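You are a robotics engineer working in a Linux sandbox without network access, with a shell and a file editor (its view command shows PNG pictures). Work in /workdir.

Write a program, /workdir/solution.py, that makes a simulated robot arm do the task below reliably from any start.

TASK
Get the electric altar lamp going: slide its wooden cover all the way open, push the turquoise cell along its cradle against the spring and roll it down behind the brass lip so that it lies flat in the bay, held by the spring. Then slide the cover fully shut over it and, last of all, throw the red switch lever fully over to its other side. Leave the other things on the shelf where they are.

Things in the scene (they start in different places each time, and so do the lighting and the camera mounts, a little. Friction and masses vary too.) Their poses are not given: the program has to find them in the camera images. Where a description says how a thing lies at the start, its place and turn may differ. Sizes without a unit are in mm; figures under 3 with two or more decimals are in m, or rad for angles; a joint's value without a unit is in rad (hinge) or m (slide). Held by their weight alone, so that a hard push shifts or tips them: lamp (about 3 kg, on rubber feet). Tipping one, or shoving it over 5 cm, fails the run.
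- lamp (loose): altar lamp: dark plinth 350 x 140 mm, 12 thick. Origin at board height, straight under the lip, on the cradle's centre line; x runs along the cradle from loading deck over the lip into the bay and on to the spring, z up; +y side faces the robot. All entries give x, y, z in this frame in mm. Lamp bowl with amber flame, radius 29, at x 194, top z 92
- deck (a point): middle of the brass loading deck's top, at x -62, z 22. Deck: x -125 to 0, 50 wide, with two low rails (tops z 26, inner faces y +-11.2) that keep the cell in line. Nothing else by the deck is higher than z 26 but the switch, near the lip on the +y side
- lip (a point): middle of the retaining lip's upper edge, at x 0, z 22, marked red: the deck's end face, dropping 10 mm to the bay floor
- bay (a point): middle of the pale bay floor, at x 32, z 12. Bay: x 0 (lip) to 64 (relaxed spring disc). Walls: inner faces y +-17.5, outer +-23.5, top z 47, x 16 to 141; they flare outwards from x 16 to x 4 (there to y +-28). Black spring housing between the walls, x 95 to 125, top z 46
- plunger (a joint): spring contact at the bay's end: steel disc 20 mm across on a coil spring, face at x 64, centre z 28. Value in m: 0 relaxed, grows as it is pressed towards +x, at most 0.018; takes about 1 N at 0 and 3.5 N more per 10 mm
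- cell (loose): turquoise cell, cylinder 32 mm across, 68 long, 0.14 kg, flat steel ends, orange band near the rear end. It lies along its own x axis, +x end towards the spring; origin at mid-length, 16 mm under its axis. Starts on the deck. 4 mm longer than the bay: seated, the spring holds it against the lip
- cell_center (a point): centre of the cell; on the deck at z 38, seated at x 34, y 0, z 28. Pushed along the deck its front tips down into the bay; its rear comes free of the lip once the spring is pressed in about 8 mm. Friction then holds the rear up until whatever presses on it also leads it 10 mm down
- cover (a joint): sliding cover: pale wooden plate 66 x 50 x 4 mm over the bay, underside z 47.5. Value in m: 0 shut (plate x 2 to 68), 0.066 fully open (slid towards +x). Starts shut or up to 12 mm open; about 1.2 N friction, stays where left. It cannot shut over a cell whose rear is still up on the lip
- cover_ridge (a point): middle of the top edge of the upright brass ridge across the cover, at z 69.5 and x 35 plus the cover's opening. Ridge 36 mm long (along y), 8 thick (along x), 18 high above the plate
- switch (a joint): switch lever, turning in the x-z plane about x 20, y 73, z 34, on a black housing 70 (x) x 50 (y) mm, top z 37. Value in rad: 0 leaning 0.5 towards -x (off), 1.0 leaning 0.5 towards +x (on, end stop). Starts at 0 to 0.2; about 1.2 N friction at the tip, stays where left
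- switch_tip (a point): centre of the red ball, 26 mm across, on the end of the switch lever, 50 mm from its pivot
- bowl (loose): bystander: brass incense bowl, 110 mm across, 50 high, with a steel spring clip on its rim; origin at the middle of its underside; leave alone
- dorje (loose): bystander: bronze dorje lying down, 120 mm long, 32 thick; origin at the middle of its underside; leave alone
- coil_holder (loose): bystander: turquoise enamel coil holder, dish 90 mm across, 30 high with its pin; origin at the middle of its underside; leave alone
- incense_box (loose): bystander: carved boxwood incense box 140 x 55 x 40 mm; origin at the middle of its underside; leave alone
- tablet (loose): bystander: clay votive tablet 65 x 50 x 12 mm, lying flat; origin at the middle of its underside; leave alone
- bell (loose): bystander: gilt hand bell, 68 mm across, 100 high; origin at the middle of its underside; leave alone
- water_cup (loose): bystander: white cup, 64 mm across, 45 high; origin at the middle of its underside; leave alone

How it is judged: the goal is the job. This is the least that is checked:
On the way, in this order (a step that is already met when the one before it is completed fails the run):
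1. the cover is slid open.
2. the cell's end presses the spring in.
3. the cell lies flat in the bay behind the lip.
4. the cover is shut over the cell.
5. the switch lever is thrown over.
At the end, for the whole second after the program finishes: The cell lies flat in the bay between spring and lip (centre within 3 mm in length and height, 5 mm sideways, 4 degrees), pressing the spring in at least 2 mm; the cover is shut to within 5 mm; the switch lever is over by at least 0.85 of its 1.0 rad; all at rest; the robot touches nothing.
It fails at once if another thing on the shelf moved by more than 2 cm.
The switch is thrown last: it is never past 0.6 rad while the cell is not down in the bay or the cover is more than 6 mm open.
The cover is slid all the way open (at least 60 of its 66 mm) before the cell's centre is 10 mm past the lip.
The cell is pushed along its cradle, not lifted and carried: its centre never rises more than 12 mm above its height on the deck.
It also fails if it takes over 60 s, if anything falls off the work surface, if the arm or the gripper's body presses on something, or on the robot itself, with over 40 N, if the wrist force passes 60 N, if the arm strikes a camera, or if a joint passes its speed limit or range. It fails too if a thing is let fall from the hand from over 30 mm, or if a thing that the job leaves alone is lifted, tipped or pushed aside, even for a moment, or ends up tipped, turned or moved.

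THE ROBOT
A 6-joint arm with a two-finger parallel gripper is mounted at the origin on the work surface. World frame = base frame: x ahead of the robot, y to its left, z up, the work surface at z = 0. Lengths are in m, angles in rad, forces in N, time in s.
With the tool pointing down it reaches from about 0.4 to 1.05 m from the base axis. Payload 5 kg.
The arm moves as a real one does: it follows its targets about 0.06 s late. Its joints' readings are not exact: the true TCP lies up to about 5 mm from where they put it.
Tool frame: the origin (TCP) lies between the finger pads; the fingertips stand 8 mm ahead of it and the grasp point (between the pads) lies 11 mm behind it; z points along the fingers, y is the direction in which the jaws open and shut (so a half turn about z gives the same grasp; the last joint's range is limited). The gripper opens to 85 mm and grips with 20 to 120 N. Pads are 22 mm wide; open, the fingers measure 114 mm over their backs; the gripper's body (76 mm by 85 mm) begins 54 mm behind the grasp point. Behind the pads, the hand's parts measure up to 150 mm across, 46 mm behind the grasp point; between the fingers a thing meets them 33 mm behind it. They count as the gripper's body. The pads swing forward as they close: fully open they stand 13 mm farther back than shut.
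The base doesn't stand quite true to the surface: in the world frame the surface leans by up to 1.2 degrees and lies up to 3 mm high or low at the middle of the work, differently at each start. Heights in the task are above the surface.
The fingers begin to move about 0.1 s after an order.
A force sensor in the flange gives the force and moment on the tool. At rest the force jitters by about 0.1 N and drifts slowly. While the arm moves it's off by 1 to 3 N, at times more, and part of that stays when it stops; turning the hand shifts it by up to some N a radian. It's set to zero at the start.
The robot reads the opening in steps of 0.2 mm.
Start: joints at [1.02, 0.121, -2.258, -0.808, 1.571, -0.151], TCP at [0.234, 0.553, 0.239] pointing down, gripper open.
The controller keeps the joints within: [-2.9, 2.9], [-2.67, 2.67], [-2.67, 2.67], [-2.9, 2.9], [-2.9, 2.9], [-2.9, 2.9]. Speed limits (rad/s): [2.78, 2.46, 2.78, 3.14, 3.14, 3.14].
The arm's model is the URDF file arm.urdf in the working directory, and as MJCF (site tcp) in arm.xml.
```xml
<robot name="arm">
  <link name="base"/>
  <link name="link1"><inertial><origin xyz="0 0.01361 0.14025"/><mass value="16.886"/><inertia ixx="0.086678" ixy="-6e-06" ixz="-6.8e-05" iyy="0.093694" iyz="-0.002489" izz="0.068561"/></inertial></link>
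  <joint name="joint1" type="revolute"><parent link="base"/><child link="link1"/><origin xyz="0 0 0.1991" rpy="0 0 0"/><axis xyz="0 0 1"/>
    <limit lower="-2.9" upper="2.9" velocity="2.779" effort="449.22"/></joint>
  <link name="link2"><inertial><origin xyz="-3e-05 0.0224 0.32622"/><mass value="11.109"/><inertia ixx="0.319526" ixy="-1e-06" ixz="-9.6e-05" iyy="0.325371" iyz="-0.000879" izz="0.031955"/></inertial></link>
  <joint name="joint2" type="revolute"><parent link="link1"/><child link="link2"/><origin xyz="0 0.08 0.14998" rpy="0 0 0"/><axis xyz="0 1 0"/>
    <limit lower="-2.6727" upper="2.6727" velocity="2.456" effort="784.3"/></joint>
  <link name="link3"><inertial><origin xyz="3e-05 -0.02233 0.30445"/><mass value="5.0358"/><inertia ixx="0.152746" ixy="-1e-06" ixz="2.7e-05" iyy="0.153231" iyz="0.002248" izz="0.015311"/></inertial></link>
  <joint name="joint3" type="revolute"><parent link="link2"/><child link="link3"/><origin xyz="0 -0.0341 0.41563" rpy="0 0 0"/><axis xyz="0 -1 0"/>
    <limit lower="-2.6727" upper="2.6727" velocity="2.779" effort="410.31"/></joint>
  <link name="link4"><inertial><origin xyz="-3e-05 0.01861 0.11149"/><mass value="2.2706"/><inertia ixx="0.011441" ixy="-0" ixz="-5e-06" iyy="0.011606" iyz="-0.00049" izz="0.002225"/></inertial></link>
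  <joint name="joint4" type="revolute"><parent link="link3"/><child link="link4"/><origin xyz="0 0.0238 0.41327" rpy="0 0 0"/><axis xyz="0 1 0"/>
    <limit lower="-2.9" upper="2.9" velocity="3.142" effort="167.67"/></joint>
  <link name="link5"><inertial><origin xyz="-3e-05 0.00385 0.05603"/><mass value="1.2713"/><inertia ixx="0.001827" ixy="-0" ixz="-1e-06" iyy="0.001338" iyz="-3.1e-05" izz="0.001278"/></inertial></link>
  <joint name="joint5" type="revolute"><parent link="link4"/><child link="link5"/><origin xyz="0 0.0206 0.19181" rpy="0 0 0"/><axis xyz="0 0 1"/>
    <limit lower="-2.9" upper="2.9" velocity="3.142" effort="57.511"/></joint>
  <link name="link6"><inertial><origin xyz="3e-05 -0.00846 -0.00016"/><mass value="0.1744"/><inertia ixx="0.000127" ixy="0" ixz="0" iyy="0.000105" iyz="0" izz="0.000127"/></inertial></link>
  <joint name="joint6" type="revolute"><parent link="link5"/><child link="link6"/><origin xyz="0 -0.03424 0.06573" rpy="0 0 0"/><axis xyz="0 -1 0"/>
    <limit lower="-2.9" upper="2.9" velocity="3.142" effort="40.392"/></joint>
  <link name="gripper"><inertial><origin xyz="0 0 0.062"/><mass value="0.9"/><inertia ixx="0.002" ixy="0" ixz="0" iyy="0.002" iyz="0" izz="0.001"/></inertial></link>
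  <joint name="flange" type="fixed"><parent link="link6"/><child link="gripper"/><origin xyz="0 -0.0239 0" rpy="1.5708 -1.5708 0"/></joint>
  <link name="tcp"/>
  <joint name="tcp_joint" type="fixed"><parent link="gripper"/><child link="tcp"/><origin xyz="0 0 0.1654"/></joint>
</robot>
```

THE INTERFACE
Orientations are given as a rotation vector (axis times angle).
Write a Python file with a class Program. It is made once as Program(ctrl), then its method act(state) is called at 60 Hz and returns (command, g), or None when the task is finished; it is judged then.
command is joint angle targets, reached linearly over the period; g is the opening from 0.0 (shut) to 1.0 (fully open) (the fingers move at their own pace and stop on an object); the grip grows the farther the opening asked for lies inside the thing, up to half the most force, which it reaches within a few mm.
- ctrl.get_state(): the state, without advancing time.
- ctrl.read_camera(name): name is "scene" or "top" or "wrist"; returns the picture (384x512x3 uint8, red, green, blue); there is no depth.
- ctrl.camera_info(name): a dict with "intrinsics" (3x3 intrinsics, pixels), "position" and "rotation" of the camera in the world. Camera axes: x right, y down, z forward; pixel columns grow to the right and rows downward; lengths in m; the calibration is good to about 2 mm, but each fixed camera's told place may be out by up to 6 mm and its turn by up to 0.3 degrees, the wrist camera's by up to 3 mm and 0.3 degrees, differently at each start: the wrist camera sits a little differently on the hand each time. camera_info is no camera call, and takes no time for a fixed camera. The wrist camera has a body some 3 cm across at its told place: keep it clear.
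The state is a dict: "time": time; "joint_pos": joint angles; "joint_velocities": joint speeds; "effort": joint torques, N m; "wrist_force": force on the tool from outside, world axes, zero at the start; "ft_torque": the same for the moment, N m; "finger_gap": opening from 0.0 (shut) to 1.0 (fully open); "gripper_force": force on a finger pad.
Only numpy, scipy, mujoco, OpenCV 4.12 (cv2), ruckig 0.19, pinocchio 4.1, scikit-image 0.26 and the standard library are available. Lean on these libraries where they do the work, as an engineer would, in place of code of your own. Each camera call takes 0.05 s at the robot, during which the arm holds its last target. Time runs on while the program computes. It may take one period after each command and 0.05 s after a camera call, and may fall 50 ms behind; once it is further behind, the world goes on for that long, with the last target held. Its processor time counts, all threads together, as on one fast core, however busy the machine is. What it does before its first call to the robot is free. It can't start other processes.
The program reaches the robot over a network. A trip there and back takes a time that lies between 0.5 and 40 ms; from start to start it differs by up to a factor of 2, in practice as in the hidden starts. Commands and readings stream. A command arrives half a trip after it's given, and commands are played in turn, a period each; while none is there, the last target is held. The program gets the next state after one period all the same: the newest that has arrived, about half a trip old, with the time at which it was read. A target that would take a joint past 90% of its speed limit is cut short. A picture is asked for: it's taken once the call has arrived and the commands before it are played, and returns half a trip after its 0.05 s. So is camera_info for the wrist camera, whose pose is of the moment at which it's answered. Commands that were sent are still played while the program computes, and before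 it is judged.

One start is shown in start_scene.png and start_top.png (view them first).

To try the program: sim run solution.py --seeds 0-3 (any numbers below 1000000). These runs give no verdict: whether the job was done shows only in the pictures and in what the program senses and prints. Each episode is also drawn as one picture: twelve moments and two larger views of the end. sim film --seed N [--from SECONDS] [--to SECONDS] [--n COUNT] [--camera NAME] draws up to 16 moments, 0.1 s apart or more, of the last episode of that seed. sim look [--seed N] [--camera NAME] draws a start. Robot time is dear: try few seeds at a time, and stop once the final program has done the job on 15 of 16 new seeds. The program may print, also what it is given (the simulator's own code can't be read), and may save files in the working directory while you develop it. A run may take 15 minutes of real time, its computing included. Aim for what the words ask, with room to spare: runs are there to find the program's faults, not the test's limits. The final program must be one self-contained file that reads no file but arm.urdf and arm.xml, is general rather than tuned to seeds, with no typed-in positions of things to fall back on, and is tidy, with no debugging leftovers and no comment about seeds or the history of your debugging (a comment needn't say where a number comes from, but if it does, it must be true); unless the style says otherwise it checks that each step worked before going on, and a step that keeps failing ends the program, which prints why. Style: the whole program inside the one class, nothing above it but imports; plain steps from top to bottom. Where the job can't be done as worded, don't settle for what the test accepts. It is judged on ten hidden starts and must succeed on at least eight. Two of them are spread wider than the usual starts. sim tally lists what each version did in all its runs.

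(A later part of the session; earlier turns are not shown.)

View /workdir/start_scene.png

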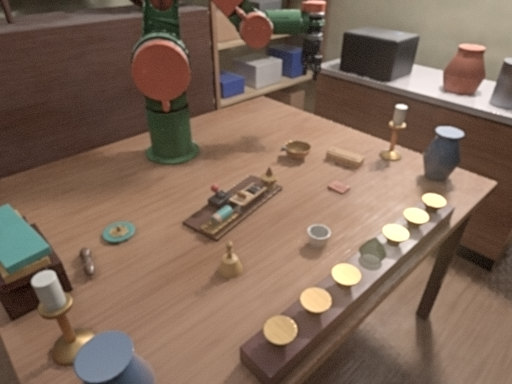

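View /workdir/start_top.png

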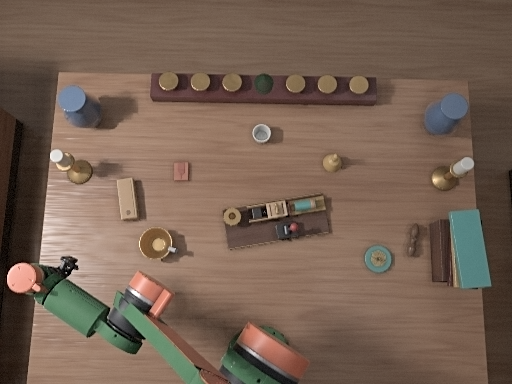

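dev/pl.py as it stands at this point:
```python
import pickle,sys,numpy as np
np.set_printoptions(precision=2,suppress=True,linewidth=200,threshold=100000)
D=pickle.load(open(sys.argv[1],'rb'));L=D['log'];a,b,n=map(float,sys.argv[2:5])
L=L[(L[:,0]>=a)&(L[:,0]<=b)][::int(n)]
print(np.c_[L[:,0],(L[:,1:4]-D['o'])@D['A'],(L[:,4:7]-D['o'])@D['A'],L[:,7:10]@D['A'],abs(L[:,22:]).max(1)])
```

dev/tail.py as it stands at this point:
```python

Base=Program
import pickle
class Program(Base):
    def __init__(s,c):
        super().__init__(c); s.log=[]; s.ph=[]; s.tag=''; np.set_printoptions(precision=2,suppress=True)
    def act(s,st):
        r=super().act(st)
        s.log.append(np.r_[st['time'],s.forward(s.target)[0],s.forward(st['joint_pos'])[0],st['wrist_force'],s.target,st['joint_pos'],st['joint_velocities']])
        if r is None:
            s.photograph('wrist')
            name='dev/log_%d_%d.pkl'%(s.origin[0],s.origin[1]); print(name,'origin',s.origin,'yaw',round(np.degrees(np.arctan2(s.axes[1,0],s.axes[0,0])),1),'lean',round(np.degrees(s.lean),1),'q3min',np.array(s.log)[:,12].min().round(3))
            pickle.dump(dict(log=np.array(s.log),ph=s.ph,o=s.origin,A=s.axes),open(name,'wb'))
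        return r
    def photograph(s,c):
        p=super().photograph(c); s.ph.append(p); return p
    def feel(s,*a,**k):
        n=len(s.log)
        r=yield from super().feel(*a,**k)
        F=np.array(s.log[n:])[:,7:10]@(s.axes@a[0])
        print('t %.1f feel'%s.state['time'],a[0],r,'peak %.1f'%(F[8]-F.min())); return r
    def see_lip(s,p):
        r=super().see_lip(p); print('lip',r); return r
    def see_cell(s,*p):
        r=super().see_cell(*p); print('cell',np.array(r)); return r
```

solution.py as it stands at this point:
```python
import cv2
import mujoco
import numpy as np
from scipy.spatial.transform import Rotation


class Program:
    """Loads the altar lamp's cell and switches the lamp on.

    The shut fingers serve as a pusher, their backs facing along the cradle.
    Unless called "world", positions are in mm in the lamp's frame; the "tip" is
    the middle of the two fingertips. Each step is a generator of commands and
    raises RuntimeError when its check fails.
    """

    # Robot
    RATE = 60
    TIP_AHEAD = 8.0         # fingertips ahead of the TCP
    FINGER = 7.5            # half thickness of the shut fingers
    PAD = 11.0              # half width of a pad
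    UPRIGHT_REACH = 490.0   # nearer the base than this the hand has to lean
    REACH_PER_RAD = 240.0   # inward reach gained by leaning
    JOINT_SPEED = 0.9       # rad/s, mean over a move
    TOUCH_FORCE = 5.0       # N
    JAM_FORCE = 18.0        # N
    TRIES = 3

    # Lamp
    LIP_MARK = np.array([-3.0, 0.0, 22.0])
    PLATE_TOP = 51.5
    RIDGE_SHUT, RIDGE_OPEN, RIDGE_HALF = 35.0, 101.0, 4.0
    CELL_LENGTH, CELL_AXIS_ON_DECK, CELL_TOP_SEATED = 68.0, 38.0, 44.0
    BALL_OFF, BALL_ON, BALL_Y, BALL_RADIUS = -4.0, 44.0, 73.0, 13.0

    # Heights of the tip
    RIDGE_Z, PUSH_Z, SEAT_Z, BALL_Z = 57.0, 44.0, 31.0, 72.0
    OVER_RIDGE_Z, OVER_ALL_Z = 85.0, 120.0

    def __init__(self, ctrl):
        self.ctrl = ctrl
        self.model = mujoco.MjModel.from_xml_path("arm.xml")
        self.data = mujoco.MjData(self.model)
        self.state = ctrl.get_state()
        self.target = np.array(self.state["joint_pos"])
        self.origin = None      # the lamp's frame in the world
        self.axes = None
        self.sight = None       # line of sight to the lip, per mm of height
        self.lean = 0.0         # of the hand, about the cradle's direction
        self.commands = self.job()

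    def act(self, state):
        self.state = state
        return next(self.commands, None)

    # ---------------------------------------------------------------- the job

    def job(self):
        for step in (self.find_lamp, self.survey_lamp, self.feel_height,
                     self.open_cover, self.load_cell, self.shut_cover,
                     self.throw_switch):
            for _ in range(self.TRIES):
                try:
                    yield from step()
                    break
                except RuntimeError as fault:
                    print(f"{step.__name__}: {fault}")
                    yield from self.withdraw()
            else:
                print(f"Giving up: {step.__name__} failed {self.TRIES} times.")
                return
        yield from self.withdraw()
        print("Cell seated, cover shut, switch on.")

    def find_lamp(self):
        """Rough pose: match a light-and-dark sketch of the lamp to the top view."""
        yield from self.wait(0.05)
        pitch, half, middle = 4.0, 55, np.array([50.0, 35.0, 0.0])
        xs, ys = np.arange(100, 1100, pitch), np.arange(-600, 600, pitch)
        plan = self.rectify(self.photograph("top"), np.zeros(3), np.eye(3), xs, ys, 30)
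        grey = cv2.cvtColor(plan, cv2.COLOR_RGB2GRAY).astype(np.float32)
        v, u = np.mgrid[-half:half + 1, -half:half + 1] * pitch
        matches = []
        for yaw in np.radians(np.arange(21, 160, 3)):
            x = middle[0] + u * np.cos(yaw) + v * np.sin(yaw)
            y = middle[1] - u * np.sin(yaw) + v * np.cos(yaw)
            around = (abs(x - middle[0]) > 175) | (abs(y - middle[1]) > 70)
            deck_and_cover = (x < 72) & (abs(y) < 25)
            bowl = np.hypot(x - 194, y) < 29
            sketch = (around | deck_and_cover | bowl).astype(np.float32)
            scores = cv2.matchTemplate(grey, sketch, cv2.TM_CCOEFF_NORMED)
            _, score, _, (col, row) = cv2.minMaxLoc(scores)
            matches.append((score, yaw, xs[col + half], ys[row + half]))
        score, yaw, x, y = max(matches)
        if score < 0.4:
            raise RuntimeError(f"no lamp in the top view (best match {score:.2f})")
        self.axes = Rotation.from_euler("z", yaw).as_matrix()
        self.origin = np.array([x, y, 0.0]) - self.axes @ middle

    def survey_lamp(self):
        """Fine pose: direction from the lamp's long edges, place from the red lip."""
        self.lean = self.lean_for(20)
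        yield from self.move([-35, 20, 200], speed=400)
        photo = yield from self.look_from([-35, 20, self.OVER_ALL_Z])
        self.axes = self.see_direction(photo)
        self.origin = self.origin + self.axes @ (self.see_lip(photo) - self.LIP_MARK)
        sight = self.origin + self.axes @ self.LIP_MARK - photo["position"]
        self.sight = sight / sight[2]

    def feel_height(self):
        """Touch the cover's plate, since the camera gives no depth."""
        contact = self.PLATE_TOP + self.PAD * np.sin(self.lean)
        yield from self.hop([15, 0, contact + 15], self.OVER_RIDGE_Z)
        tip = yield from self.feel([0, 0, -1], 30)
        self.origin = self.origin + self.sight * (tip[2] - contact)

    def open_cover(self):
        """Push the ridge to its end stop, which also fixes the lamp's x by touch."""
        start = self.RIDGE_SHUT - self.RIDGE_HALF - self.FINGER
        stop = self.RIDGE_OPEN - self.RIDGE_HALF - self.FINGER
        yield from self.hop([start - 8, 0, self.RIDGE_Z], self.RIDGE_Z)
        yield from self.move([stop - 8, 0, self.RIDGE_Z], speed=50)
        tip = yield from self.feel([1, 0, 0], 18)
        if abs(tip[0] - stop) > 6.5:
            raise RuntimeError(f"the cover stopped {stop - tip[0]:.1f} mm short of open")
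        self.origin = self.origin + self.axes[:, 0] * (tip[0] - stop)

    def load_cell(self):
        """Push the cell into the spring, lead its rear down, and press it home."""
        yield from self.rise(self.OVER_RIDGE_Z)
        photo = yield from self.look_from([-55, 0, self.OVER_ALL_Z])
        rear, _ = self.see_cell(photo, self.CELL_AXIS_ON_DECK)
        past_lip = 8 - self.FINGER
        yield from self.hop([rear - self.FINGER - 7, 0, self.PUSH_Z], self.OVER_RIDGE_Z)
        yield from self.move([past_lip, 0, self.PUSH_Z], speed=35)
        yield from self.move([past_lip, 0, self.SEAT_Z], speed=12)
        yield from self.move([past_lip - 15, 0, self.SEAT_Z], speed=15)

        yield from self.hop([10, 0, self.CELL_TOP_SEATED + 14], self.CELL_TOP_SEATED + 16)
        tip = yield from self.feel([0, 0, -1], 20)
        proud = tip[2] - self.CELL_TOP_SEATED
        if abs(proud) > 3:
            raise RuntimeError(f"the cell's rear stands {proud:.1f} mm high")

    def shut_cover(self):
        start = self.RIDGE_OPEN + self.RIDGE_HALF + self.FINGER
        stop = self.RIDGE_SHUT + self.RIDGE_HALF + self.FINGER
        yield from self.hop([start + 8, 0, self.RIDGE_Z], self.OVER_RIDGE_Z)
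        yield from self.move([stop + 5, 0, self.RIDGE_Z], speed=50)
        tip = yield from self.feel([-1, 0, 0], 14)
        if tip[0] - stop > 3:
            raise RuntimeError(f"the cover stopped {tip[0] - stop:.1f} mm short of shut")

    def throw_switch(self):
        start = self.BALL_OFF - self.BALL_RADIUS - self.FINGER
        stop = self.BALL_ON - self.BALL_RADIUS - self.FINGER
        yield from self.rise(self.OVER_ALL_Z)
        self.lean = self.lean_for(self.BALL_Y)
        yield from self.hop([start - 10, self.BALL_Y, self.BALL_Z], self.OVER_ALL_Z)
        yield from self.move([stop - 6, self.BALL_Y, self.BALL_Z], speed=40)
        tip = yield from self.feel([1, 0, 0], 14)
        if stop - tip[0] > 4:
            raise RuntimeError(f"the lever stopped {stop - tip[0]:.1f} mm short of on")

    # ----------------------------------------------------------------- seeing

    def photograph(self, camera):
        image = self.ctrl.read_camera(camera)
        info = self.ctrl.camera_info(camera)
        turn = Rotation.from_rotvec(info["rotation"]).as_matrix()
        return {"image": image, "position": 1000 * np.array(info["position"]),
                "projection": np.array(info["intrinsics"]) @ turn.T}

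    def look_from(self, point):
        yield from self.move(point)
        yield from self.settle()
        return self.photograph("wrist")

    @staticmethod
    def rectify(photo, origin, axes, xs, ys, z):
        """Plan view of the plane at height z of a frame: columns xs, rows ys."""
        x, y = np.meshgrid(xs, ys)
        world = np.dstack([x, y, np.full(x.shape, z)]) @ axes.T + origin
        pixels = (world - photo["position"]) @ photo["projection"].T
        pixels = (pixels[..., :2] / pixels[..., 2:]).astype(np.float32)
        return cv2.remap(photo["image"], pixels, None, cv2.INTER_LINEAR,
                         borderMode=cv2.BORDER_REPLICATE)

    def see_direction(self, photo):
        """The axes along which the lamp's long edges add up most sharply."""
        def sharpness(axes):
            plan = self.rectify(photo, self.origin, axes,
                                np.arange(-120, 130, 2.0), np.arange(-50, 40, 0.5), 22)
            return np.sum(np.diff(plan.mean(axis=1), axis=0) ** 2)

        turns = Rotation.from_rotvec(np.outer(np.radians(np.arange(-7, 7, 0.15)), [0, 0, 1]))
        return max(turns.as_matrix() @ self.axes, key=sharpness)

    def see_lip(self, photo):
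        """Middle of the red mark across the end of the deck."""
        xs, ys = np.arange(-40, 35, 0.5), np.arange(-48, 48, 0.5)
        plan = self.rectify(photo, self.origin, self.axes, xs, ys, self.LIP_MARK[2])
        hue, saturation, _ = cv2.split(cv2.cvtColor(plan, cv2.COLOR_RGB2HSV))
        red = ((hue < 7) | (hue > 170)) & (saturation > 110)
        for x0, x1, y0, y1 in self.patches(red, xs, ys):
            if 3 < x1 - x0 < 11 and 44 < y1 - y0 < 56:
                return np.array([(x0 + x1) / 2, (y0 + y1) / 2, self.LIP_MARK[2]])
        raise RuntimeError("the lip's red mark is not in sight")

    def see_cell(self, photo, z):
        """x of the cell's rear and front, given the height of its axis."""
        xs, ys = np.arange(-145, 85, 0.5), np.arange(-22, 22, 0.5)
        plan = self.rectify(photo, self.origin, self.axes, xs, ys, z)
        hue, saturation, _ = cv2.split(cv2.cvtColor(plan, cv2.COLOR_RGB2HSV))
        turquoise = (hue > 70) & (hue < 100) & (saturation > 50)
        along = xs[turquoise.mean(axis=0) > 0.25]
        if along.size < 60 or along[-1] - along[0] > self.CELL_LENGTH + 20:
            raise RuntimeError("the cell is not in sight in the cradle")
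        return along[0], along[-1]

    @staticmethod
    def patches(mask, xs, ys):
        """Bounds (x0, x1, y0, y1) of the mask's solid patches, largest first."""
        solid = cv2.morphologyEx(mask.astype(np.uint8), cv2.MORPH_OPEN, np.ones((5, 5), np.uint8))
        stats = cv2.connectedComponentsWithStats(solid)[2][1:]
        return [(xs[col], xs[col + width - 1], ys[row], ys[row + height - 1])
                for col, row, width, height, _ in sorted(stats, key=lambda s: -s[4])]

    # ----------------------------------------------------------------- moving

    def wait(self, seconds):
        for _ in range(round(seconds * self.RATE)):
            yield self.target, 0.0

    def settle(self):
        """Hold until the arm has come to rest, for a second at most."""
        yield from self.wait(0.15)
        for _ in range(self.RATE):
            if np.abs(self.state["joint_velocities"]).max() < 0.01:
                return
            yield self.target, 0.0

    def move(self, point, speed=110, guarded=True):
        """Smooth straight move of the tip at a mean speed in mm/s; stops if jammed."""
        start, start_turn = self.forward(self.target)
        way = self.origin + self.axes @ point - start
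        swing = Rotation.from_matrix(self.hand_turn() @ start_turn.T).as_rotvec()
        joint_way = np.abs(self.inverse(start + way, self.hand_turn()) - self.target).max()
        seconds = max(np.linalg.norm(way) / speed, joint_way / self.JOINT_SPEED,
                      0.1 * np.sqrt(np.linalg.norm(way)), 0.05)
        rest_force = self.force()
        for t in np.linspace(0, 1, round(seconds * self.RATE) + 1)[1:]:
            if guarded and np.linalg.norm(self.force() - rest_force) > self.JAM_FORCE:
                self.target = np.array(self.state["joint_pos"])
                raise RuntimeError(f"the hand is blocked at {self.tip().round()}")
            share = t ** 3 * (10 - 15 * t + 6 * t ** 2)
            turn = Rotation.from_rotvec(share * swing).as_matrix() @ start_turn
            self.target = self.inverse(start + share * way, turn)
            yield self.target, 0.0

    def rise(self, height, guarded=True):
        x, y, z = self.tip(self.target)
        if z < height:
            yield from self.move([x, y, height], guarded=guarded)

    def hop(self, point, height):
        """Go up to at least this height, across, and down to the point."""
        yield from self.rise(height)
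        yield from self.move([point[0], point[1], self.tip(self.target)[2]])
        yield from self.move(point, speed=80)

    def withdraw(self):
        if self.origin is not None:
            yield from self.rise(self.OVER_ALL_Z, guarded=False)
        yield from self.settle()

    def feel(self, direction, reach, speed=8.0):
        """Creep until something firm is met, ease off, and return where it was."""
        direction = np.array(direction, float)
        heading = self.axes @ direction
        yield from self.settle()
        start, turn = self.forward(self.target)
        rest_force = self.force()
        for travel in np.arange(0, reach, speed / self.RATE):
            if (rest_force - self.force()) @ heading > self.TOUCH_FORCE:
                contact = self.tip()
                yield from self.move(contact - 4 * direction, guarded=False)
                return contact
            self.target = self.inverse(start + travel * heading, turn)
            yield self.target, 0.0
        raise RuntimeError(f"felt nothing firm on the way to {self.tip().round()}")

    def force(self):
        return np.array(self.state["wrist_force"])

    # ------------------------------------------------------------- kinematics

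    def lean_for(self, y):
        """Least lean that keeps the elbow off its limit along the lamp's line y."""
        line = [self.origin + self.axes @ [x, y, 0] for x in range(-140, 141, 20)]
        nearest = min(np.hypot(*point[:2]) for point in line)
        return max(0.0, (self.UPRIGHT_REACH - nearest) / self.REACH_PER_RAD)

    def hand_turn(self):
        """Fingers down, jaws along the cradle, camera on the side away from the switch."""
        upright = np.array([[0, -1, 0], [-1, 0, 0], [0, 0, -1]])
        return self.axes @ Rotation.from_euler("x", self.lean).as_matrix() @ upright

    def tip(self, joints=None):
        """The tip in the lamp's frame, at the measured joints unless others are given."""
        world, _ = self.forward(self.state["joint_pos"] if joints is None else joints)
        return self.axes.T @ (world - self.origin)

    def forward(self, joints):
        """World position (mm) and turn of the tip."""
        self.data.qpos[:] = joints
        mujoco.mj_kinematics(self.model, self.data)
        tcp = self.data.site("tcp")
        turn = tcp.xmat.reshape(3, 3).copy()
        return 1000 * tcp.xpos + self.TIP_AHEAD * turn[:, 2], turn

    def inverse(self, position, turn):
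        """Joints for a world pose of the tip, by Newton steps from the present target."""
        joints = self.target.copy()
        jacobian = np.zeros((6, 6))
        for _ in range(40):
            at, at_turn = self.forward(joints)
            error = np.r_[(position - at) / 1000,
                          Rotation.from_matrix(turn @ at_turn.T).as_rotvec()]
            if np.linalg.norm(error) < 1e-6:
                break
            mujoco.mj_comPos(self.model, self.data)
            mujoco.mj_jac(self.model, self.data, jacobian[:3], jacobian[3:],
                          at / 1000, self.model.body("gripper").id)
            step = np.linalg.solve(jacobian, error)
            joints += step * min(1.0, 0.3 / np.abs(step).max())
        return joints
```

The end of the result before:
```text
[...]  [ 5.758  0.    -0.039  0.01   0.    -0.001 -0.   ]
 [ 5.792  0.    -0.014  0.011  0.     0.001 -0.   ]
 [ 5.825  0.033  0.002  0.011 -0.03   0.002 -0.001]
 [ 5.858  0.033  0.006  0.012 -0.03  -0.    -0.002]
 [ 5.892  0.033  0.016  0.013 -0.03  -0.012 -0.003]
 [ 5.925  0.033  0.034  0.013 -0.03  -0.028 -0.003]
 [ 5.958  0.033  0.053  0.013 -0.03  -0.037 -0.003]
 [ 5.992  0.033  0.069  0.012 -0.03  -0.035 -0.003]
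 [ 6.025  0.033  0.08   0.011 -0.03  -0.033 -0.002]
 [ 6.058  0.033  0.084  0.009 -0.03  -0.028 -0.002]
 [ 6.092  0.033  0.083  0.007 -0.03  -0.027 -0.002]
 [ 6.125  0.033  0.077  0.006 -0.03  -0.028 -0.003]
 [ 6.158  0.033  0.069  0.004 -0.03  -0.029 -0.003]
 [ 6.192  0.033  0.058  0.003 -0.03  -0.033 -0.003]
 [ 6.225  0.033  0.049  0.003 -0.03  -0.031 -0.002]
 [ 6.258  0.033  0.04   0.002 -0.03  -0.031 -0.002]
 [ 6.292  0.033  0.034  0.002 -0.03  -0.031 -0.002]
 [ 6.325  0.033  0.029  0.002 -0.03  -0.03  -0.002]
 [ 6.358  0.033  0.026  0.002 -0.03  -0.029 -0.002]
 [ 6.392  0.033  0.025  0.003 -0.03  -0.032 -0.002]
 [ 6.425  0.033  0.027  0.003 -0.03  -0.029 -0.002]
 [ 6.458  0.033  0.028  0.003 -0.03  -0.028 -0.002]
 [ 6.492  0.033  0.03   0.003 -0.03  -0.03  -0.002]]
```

```bash
cd /workdir; python - <<'E'
s=open('solution.py').read()
a=s.index('    def settle(self):'); b=s.index('    def force(self):')
s=s[:a]+'''    def settle(self):
        """Hold until the tip has stayed on its target a moment, a second at most."""
        calm = 0
        for _ in range(self.RATE):
            error = self.forward(self.state["joint_pos"])[0] - self.forward(self.target)[0]
            calm = calm + 1 if np.linalg.norm(error) < 0.6 else 0
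            if calm > 8:
                return
            yield self.target, 0.0

    def glide(self, point, speed):
        """Smooth straight move of the tip, at no more than this mean speed (mm/s)."""
        start, start_turn = self.forward(self.target)
        way = self.origin + self.axes @ point - start
        swing = Rotation.from_matrix(self.hand_turn() @ start_turn.T).as_rotvec()
        joint_way = np.abs(self.inverse(start + way, self.hand_turn()) - self.target)
        seconds = max(np.linalg.norm(way) / speed, np.cbrt(60 * joint_way / self.JERK).max())
        for t in np.linspace(0, 1, round(seconds * self.RATE) + 2)[1:]:
            share = t ** 3 * (10 - 15 * t + 6 * t ** 2)
            turn = Rotation.from_rotvec(share * swing).as_matrix() @ start_turn
            self.target = self.inverse(start + share * way, turn)
            yield self.target, 0.0

    def creep(self, point):
        """Slow, even, straight move of the tip."""
        start, turn = self.forward(self.target)
        end = self.origin + self.axes @ point
        ticks = round(np.linalg.norm(end - start) / self.CREEP_SPEED * self.RATE)
        for position in np.linspace(start, end, ticks + 1)[1:]:
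            self.target = self.inverse(position, turn)
            yield self.target, 0.0

    def move(self, point, speed=300):
        """Glide to a point that nothing firm should keep the tip from."""
        free_force = self.force()
        for command in self.glide(point, speed):
            if np.linalg.norm(self.force() - free_force) > self.JAM_FORCE:
                self.target = np.array(self.state["joint_pos"])
                raise RuntimeError(f"the hand is blocked at {self.tip().round()}")
            yield command

    def rise(self, height):
        x, y, z = self.tip(self.target)
        if z < height - 0.5:
            yield from self.glide([x, y, height], 100)

    def hop(self, point, height):
        """Go up to at least this height, across, and down to the point."""
        yield from self.rise(height)
        yield from self.move([point[0], point[1], height])
        yield from self.move(point)

    def withdraw(self):
        if self.origin is not None:
            yield from self.rise(self.OVER_ALL_Z)
        yield from self.settle()

    def feel(self, expected, before, beyond):
        """Head for a firm stop, creeping from `before` it until `beyond` it.

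        Eases off once the stop is met, and returns how far past `expected` it was.
        """
        yield from self.settle()
        free_force = self.force()
        direction = expected - self.tip(self.target)
        direction /= np.linalg.norm(direction)
        for leg in (self.glide(expected - before * direction, 45),
                    self.creep(expected + beyond * direction)):
            for command in leg:
                if (free_force - self.force()) @ self.axes @ direction > self.TOUCH_FORCE:
                    contact = self.tip()
                    self.target = np.array(self.state["joint_pos"])
                    yield from self.glide(contact - 3 * direction, 45)
                    return (contact - expected) @ direction
                yield command
        raise RuntimeError(f"felt nothing firm up to {self.tip().round()}")

'''+s[b:]
s=s.replace("    JOINT_SPEED = 0.9       # rad/s, mean over a move\n","    JERK = np.array([12.0, 6.0, 20.0, 40.0, 40.0, 40.0])  # rad/s^3; the shoulder rings easily\n    CREEP_SPEED = 5.0       # mm/s\n").replace("JAM_FORCE = 18.0","JAM_FORCE = 11.0")
s=s.replace("        yield from self.move([-35, 20, 200], speed=400)\n","")
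s=s.replace('''        yield from self.hop([15, 0, contact + 15], self.OVER_RIDGE_Z)
        tip = yield from self.feel([0, 0, -1], 30)
        self.origin = self.origin + self.sight * (tip[2] - contact)''','''        yield from self.move([11, 0, self.OVER_RIDGE_Z])
        lower = yield from self.feel([11, 0, contact], 10, 14)
        self.origin = self.origin - lower * self.sight''')
open('solution.py','w').write(s)
t=open('dev/tail.py').read()
t=t.replace("F=np.array(s.log[n:])[:,7:10]@(s.axes@a[0])","F=np.array(s.log[n:])[:,7:10]@s.axes; F=F-F[8]").replace("a[0],r,'peak %.1f'%(F[8]-F.min())","np.array(a[0]),'past %.2f'%r,'peak',abs(F).max(0),'before',abs(F[:-70]).max(0)")
open('dev/tail.py','w').write(t)
E
cat solution.py dev/tail.py > dev/cal.py; cat >> dev/cal.py <<'E'
    def job(s):
        yield from s.find_lamp(); yield from s.survey_lamp()
        yield from s.move([38,0,90]); d=yield from s.feel([38,0,69.5],10,14); s.origin=s.origin-d*s.sight
        yield from s.hop([10,0,57],80)
        for z in (57,54,60,63,66,68):
            if z!=57: yield from s.move([72,0,z])
            yield from s.feel([84,0,z],8,12)
        yield from s.hop([125,0,57],82)
        for z in (57,63,68):
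            if z!=57: yield from s.move([58,0,z])
            yield from s.feel([50,0,z],4,14)
        yield from s.withdraw()
E
sim run dev/cal.py --seeds 1
```

```text
seed 1: ran (46.92 s, 0.16 s of it while the program computed)
  peaks (forces smoothed over 0.04 s; joint_speed as a share of its limit): {'wrist_N': 11.88, 'joint_speed': 0.42}
  printed:
    lip [-16.     5.25  22.  ]
    t 8.6 feel [38.   0.  69.5] past -0.39 peak [ 1.46  5.5  12.04] before [1.   1.43 1.17]
    t 13.4 feel [84  0 57] past -4.97 peak [6.68 2.45 2.16] before [4.29 2.45 2.16]
    t 15.6 feel [84  0 54] past -5.07 peak [8.78 0.99 2.66] before [0.39 0.58 0.91]
    t 18.1 feel [84  0 60] past -4.04 peak [7.02 0.99 2.4 ] before [0.49 0.57 0.62]
    t 21.8 feel [84  0 63] past 1.96 peak [8.97 7.   7.79] before [3.62 0.93 2.78]
    t 25.4 feel [84  0 66] past 1.95 peak [8.47 3.18 2.77] before [1.8  0.8  0.81]
    t 29.6 feel [84  0 68] past 2.01 peak [6.35 1.7  2.14] before [1.43 0.55 0.76]
    t 35.5 feel [50  0 57] past 2.32 peak [7.89 2.14 2.72] before [3.13 2.14 2.72]
    t 39.8 feel [50  0 63] past 9.20 peak [6.86 4.11 5.79] before [1.   1.49 1.13]
    t 44.2 feel [50  0 68] past 9.36 peak [7.12 2.12 2.47] before [1.02 0.93 1.03]
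    dev/log_617_-61.pkl origin [617.45 -61.21   0.39] yaw 106.3 lean 0.0 q3min -2.597
seed 1 drawn, picture: /workdir/pics/film_7_1.png
1 run
```

```bash
cd /workdir; python - <<'E'
s=open('solution.py').read()
a=s.index('    def survey_lamp(self):'); b=s.index('    # ----------------------------------------------------------------- seeing')
s=s[:a]+'''    def survey_lamp(self):
        """Fine pose from the wrist camera, and where the cell lies on the deck."""
        self.lean = self.lean_for(0)
        yield from self.move([10, 0, self.VIEW_Z])
        yield from self.settle()
        photo = self.photograph("wrist")
        self.axes = self.see_direction(photo)
        self.origin = self.origin + self.axes @ (self.see_lip(photo) - self.LIP_MARK)
        sight = self.origin + self.axes @ self.LIP_MARK - photo["position"]
        self.sight = sight / sight[2]
        self.cell_rear = self.see_cell_front(photo) - self.CELL_LENGTH

    def feel_height(self):
        """Touch the top of the cover's ridge, since the camera gives no depth."""
        x = self.RIDGE_SHUT + 6
        yield from self.move([x, 0, self.RIDGE_TOP + 17])
        lower = yield from self.feel([x, 0, self.RIDGE_TOP + self.corner_drop()], 10, 13)
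        self.origin = self.origin - lower * self.sight

    def open_cover(self):
        """Push the ridge to its end stop, which also fixes the lamp's x by touch."""
        standoff = self.RIDGE_HALF + self.PAD
        yield from self.hop([self.RIDGE_SHUT - standoff - 9, 0, self.RIDGE_Z], self.OVER_RIDGE_Z)
        past = yield from self.feel([self.RIDGE_OPEN - standoff, 0, self.RIDGE_Z], 6, 9)
        if past < -7:
            raise RuntimeError(f"the cover stopped {-past:.1f} mm short of open")
        self.origin = self.origin + past * self.axes[:, 0]

    def load_cell(self):
        """Push the cell into the spring, lead its rear down, and press it home."""
        past_lip = 8 - self.PAD
        yield from self.hop([self.cell_rear - self.PAD - 8, 0, self.PUSH_Z], self.OVER_CELL_Z)
        yield from self.move([past_lip, 0, self.PUSH_Z], speed=35)
        yield from self.move([past_lip, 0, self.SEAT_Z], speed=10)
        yield from self.move([past_lip - 13, 0, self.SEAT_Z], speed=15)

        yield from self.hop([8, 0, self.CELL_TOP_SEATED + 15], self.CELL_TOP_SEATED + 15)
        past = yield from self.feel([8, 0, self.CELL_TOP_SEATED], 4, 4)
        if past < -2.5:
            raise RuntimeError(f"the cell's rear stands {-past:.1f} mm too high")

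    def shut_cover(self):
        """Push the ridge back to its other end stop."""
        standoff = self.RIDGE_HALF + self.PAD
        yield from self.hop([self.RIDGE_OPEN + standoff + 7, 0, self.RIDGE_Z], self.OVER_RIDGE_Z)
        past = yield from self.feel([self.RIDGE_SHUT + standoff, 0, self.RIDGE_Z], 3, 7)
        if past < -2.5:
            raise RuntimeError(f"the cover stopped {-past:.1f} mm short of shut")

    def throw_switch(self):
        """Push the ball over until the lever meets its end stop."""
        standoff = self.BALL_RADIUS + self.PAD
        start = self.BALL_OFF - standoff - 12
        yield from self.hop([start, 0, self.OVER_ALL_Z], self.OVER_ALL_Z)
        self.lean = self.lean_for(self.BALL_Y)
        y = self.BALL_Y + 8 * np.tan(self.lean)
        yield from self.move([start, y, self.BALL_Z])
        past = yield from self.feel([self.BALL_ON - standoff, y, self.BALL_Z], 4, 8)
        if past < -4:
            raise RuntimeError(f"the lever stopped {-past:.1f} mm short of on")

'''+s[b:]
a=s.index('    def look_from'); b=s.index('    @staticmethod\n    def rectify'); s=s[:a]+s[b:]
a=s.index('    def see_cell'); b=s.index('    @staticmethod\n    def patches')
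s=s[:a]+'''    def see_cell_front(self, photo):
        """x of the front end of the cell on the deck."""
        xs, ys = np.arange(-110, 20, 0.5), np.arange(-25, 25, 0.5)
        plan = self.rectify(photo, self.origin, self.axes, xs, ys, self.CELL_TOP_ON_DECK)
        hue, saturation, _ = cv2.split(cv2.cvtColor(plan, cv2.COLOR_RGB2HSV))
        turquoise = (hue > 70) & (hue < 100) & (saturation > 40)
        for x0, x1, y0, y1 in self.patches(turquoise, xs, ys):
            if x1 - x0 > 20 and y1 - y0 > 10:
                return x1
        raise RuntimeError("the cell is not in sight on the deck")

'''+s[b:]
s=s.replace("np.arange(-120, 130, 2.0), np.arange(-50, 40, 0.5), 22)","np.arange(-105, 50, 1.0), np.arange(-45, 115, 0.5), 22)")
s=s.replace('''Fingers down, jaws along the cradle, camera on the side away from the switch."""
        upright = np.array([[0, -1, 0], [-1, 0, 0], [0, 0, -1]])''','''Fingers down, jaws across the cradle, camera towards the deck's end."""
        upright = np.diag([-1, 1, -1])''')
s=s.replace('''    def hand_turn(self):''','''    def corner_drop(self):
        """How far the leaning fingers' lower corner lies under the tip."""
        return self.FINGER * np.sin(self.lean)

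    def hand_turn(self):''')
s=s.replace("FINGER = 7.5            # half thickness of the shut fingers","FINGER = 7.0            # thickness of a fingertip")
s=s.replace("The shut fingers serve as a pusher, their backs facing along the cradle.","The shut fingers serve as a pusher, the flat sides of the pads leading.")
a=s.index('    PLATE_TOP'); b=s.index('    def __init__')
s=s[:a]+'''    RIDGE_SHUT, RIDGE_OPEN, RIDGE_HALF, RIDGE_TOP = 35.0, 101.0, 4.0, 69.5
    CELL_LENGTH, CELL_TOP_ON_DECK, CELL_TOP_SEATED = 68.0, 54.0, 44.0
    BALL_OFF, BALL_ON, BALL_Y, BALL_RADIUS = -4.0, 44.0, 73.0, 13.0

    # Heights of the tip
    RIDGE_Z, PUSH_Z, SEAT_Z, BALL_Z = 59.0, 44.0, 31.0, 72.0
    OVER_CELL_Z, OVER_RIDGE_Z, OVER_ALL_Z, VIEW_Z = 68.0, 80.0, 110.0, 130.0

'''+s[b:]
s=s.replace("        self.lean = 0.0 ","        self.cell_rear = None   # x at the start\n        self.lean = 0.0 ")
open('solution.py','w').write(s)
t=open('dev/tail.py').read().replace('see_cell','see_cell_front')
t+='''    def move(s,p,speed=300):
        n=len(s.log)
        yield from super().move(p,speed)
        F=np.array(s.log[n:])[:,7:10]@s.axes; F=F-F[0]
        if abs(F).max()>3.5 or speed<300: print('t %.1f move'%s.state['time'],np.array(p),'peak',abs(F).max(0),'end',F[-1])
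'''
open('dev/tail.py','w').write(t)
E
cat solution.py dev/tail.py > dev/run.py; sim run dev/run.py --seeds 1,6
```

```text
seed 1: ran (48.38 s, 0.28 s of it while the program computed)
  peaks (forces smoothed over 0.04 s; joint_speed as a share of its limit): {'wrist_N': 21.13, 'joint_speed': 0.41}
  printed:
    t 2.5 move [ 10.   0. 130.] peak [6.67 5.86 4.15] end [ 5.37  3.83 -0.11]
    lip [-18.    -1.25  22.  ]
    cell -45.0
    t 7.9 feel [41.   0.  69.5] past -0.29 peak [1.71 5.18 9.79] before [0.91 1.4  0.88]
    t 12.8 feel [86.  0. 59.] past -2.62 peak [6.61 2.17 1.98] before [2.63 2.17 1.28]
    t 19.2 move [-3.  0. 44.] peak [6.17 1.32 1.29] end [-6.17  0.09  0.14]
    t 20.6 move [-3.  0. 31.] peak [1.78 2.26 7.45] end [ 0.59 -0.6   5.72]
    t 21.4 move [-16.   0.  31.] peak [6.23 1.82 6.79] end [ 5.9   0.65 -5.29]
    t 25.5 feel [ 8.  0. 44.] past 0.13 peak [2.58 1.26 7.96] before [1.52 1.11 0.81]
    t 31.1 feel [50.  0. 59.] past 0.23 peak [9.44 2.55 2.09] before [3.74 2.55 1.64]
    t 35.9 feel [20. 73. 72.] past -45.32 peak [22.51  2.68 27.59] before [0.59 0.59 1.03]
    throw_switch: the lever stopped 45.3 mm short of on
    t 40.8 feel [20. 73. 72.] past -42.51 peak [10.63  1.4  11.44] before [0.65 0.53 1.43]
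    throw_switch: the lever stopped 42.5 mm short of on
    t 45.8 feel [20. 73. 72.] past -37.19 peak [5.73 1.38 5.8 ] before [0.73 0.92 0.87]
    throw_switch: the lever stopped 37.2 mm short of on
    Giving up: throw_switch failed 3 times.
    dev/log_624_-63.pkl origin [624.84 -63.87   0.29] yaw 106.1 lean 0.0 q3min -2.556
seed 6: stopped at 35.10 s: the program stopped with an error, or used up its computing time (35.1 s, 0.28 s of it while the program computed)
  peaks (forces smoothed over 0.04 s; joint_speed as a share of its limit): {'wrist_N': 12.97, 'joint_speed': 0.45}
  printed:
    Traceback (most recent call last):
      File "/workdir/dev/run.py", line 359, in act
        r=super().act(st)
      File "/workdir/dev/run.py", line 54, in act
        return next(self.commands, None)
      File "/workdir/dev/run.py", line 64, in job
        yield from step()
      File "/workdir/dev/run.py", line 157, in throw_switch
        past = yield from self.feel([self.BALL_ON - standoff, y, self.BALL_Z], 4, 8)
               ^^^^^^^^^^^^^^^^^^^^^^^^^^^^^^^^^^^^^^^^^^^^^^^^^^^^^^^^^^^^^^^^^^^^^
      File "/workdir/dev/run.py", line 372, in feel
        print('t %.1f feel'%s.state['time'],np.array(a[0]),'past %.2f'%r,'peak',abs(F).max(0),'before',abs(F[:-70]).max(0)); return r
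                                                                                                       ~~~~~~~~~~~~~~~~^^^
    ValueError: zero-size array to reduction operation maximum which has no identity
    t 2.2 move [ 10.   0. 130.] peak [7.59 6.37 4.17] end [-5.45  1.36 -0.37]
    lip [ 0.   -1.25 22.  ]
    cell -21.5
    t 7.0 feel [41.   0.  69.5] past -4.64 peak [ 1.83  6.17 12.78] before [0.93 0.88 0.97]
    t 12.1 feel [86.  0. 59.] past -3.03 peak [6.21 2.2  2.37] before [2.54 2.2  2.37]
    t 18.1 move [-3.  0. 44.] peak [5.74 1.23 1.45] end [-5.49  0.22 -0.28]
    t 19.5 move [-3.  0. 31.] peak [2.17 1.   7.52] end [-0.16 -0.34  6.63]
    t 20.3 move [-16.   0.  31.] peak [6.87 1.19 6.98] end [ 5.7   0.76 -6.26]
    t 24.6 feel [ 8.  0. 44.] past 0.07 peak [1.54 1.27 9.22] before [1.08 0.65 1.16]
    t 30.6 feel [50.  0. 59.] past 0.28 peak [9.61 2.13 1.83] before [3.84 2.13 1.83]
seed 1 drawn, picture: /workdir/pics/film_9_1.png
seed 6 drawn, picture: /workdir/pics/film_9_6.png
2 run
```

```bash
cd /workdir; sim film --seed 1 --from 33 --to 37 --n 12 --camera wrist; python dev/pl.py dev/log_624_-63.pkl 33 36 6;python dev/pl.py dev/log_624_-63.pkl 16.5 22 8
```

View /workdir/pics/film_9_1.png

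View /workdir/pics/part_2_1.png

```text
picture: /workdir/pics/part_2_1.png
[[ 33.   -34.07  -0.   110.   -27.54   0.27 109.63   5.66   4.94   0.92   0.19]
 [ 33.1  -39.33  -0.   110.   -38.07   0.35 109.33   4.24   4.3   -0.41   0.09]
 [ 33.2  -40.     0.   110.   -41.23   0.26 109.39   4.52   3.73   0.93   0.02]
 [ 33.3  -40.     1.11 109.42 -40.72  -0.07 109.66   4.87   3.37   0.9    0.02]
 [ 33.4  -40.     7.17 106.27 -40.03   0.47 109.76   4.65   3.3   -0.37   0.11]
 [ 33.5  -40.    19.18 100.02 -39.83   5.82 108.04   5.1    2.9    1.15   0.29]
 [ 33.6  -40.    35.1   91.73 -39.72  19.34 101.65   5.4    3.35  -0.06   0.42]
 [ 33.7  -40.    51.36  83.27 -39.29  37.22  92.22   6.8    2.42   1.29   0.48]
 [ 33.8  -40.    64.22  76.57 -38.77  54.84  82.49   4.85   3.79  -0.58   0.43]
 [ 33.9  -40.    71.3   72.88 -38.26  68.42  74.5    4.5    4.47  -0.06   0.28]
 [ 34.   -40.    72.99  72.   -38.23  74.99  70.14   3.72   4.11  -0.16   0.08]
 [ 34.1  -40.    73.    72.   -39.01  74.84  70.17   5.04   3.79  -0.22   0.02]
 [ 34.2  -40.    73.    72.   -40.09  73.16  71.83   4.79   4.02   0.24   0.02]
 [ 34.3  -40.    73.    72.   -40.42  72.45  72.73   4.6    4.11   0.34   0.01]
 [ 34.4  -40.    73.    72.   -40.41  72.38  72.84   4.55   3.98   0.03   0.  ]
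 [ 34.5  -40.    73.    72.   -40.4   72.38  72.84   4.49   3.81   0.29   0.  ]
 [ 34.6  -40.    73.    72.   -40.4   72.38  72.84   4.64   3.94   0.36   0.  ]
 [ 34.7  -40.    73.    72.   -40.4   72.38  72.84   4.58   3.99   0.46   0.  ]
 [ 34.8  -40.    73.    72.   -40.4   72.39  72.83   4.41   3.92   0.32   0.  ]
 [ 34.9  -40.    73.    72.   -40.4   72.38  72.84   4.58   3.95   0.35   0.  ]
 [ 35.   -40.    73.    72.   -40.4   72.38  72.84   4.32   4.     0.44   0.  ]
 [ 35.1  -39.86  73.    72.   -40.4   72.39  72.83   4.6    4.08   0.44   0.  ]
 [ 35.2  -38.65  73.    72.   -40.29  72.32  72.84   4.37   4.12   0.28   0.01]
 [ 35.3  -35.65  73.    72.   -39.42  71.79  73.03   4.34   3.73   0.13   0.04]
 [ 35.4  -30.67  73.    72.   -36.09  71.82  72.81   4.63   3.61  -0.04   0.06]
 [ 35.5  -23.98  73.    72.   -30.03  72.57  72.22   3.21   3.18   0.43   0.09]
 [ 35.6  -25.43  72.84  72.18 -23.77  72.72  72.85 -17.77   6.31  27.26   0.12]
 [ 35.7  -26.82  72.84  72.18 -23.32  73.03  72.89   4.54   3.57   0.68   0.06]
 [ 35.8  -28.22  72.84  72.18 -25.5   73.13  72.66   5.27   3.6    0.53   0.04]
 [ 35.9  -28.32  72.84  72.21 -27.83  72.78  72.7    4.87   3.79   0.6    0.02]
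 [ 36.   -28.32  72.84  72.95 -28.32  72.8   72.41   4.89   4.07   0.42   0.01]]
[[  16.5  -116.41    0.     44.   -119.53   -0.13   44.16    3.98    3.93   -0.3     0.05]
 [  16.63 -110.65    0.     44.   -114.26   -0.09   44.12    4.5     3.53    0.35    0.06]
 [  16.77 -104.06    0.     44.   -108.07   -0.04   44.05    3.79    3.54    0.3     0.07]
 [  16.9   -96.74    0.     44.   -101.12   -0.02   44.02    3.74    3.19    0.07    0.08]
 [  17.03  -88.82    0.     44.    -93.51   -0.01   44.02    3.9     2.9     0.66    0.08]
 [  17.17  -80.47    0.     44.    -85.38   -0.02   44.03    4.7     2.76    0.62    0.08]
 [  17.3   -71.85    0.     44.    -76.9    -0.02   44.03    3.46    3.24   -0.13    0.08]
 [  17.43  -63.15    0.     44.    -68.21   -0.01   44.01    4.03    3.71    0.16    0.08]
 [  17.57  -54.53    0.     44.    -59.51   -0.01   44.01    4.58    3.63    0.04    0.08]
 [  17.7   -46.18    0.     44.    -50.96   -0.     43.99    5.34    2.87   -0.48    0.08]
 [  17.83  -38.26    0.     44.    -42.77   -0.     43.99    4.81    3.08    0.67    0.08]
 [  17.97  -30.94    0.     44.    -35.05    0.03   43.96    4.82    3.19   -0.37    0.07]
 [  18.1   -24.35    0.     44.    -28.04    0.01   43.97    4.26    2.81    0.09    0.07]
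 [  18.23  -18.59    0.     44.    -21.81   -0.01   44.      4.28    3.85    0.3     0.06]
 [  18.37  -13.75    0.     44.    -16.42    0.     43.98    4.22    3.45   -0.19    0.05]
 [  18.5    -9.86    0.     44.    -12.06   -0.02   44.03    2.84    4.07    0.08    0.04]
 [  18.63   -6.94    0.     44.     -8.7    -0.05   44.08    1.31    3.28   -0.17    0.03]
 [  18.77   -4.92    0.     44.     -6.22   -0.04   44.11    0.7     3.33   -0.04    0.02]
 [  18.9    -3.71    0.     44.     -4.54   -0.01   44.08   -0.69    3.6     0.52    0.01]
 [  19.03   -3.15    0.     44.     -3.61   -0.01   44.06   -1.05    3.85    0.35    0.01]
 [  19.17   -3.      0.     44.     -3.24    0.     44.05   -1.27    3.83    0.33    0.  ]
 [  19.3    -3.      0.     43.97   -3.18    0.01   44.03   -1.16    3.71    0.28    0.  ]
 [  19.43   -3.      0.     43.55   -3.22   -0.03   44.1    -0.77    3.76    0.1     0.01]
 [  19.57   -3.      0.     42.43   -3.34   -0.26   44.27   -0.68    3.77    0.07    0.02]
 [  19.7    -3.      0.     40.59   -3.13    0.11   42.64   -1.34    4.61    0.92    0.05]
 [  19.83   -3.      0.     38.27   -2.64    0.95   39.64   -1.49    1.72    0.3     0.05]
 [  19.97   -3.      0.     35.82   -2.57    1.06   37.04   -0.98    1.66    0.65    0.05]
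 [  20.1    -3.      0.     33.65   -2.58    1.06   34.55   -0.88    2.2    -0.29    0.05]
 [  20.23   -3.      0.     32.06   -2.65    0.91   32.63    0.53    3.05    5.17    0.04]
 [  20.37   -3.      0.     31.22   -2.66    0.84   31.36   -0.59    3.09    5.76    0.02]
 [  20.5    -3.      0.     31.     -2.67    0.83   30.83   -0.62    2.93    5.64    0.01]
 [  20.63   -3.16    0.     31.     -2.66    0.83   30.78   -0.58    2.89    5.76    0.  ]
 [  20.77   -4.55    0.     31.     -2.72    0.73   30.85    0.29    3.47    3.5     0.01]
 [  20.9    -7.47    0.     31.     -4.19    0.41   30.91   -0.17    4.47    0.33    0.04]
 [  21.03  -11.09    0.     31.     -8.22    0.11   30.94    2.02    4.16   -0.23    0.05]
 [  21.17  -14.16    0.     31.    -12.32    0.11   30.83    4.81    3.22   -0.6     0.04]
 [  21.3   -15.76    0.     31.    -15.03    0.15   30.82    5.45    3.4     0.09    0.02]
 [  21.43  -16.      0.     31.    -16.02    0.05   30.93    5.25    3.82    0.4     0.  ]
 [  21.57  -16.      0.     31.86  -16.      0.09   30.88    5.01    3.83    0.38    0.01]
 [  21.7   -16.      0.     35.5   -15.88    0.3    31.27    5.06    4.08    0.07    0.06]
 [  21.83  -16.      0.     41.81  -16.22   -0.26   36.44    5.12    3.33    0.5     0.15]
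 [  21.97  -16.      0.     49.08  -16.28   -0.38   45.12    4.78    4.29   -1.      0.19]]
```

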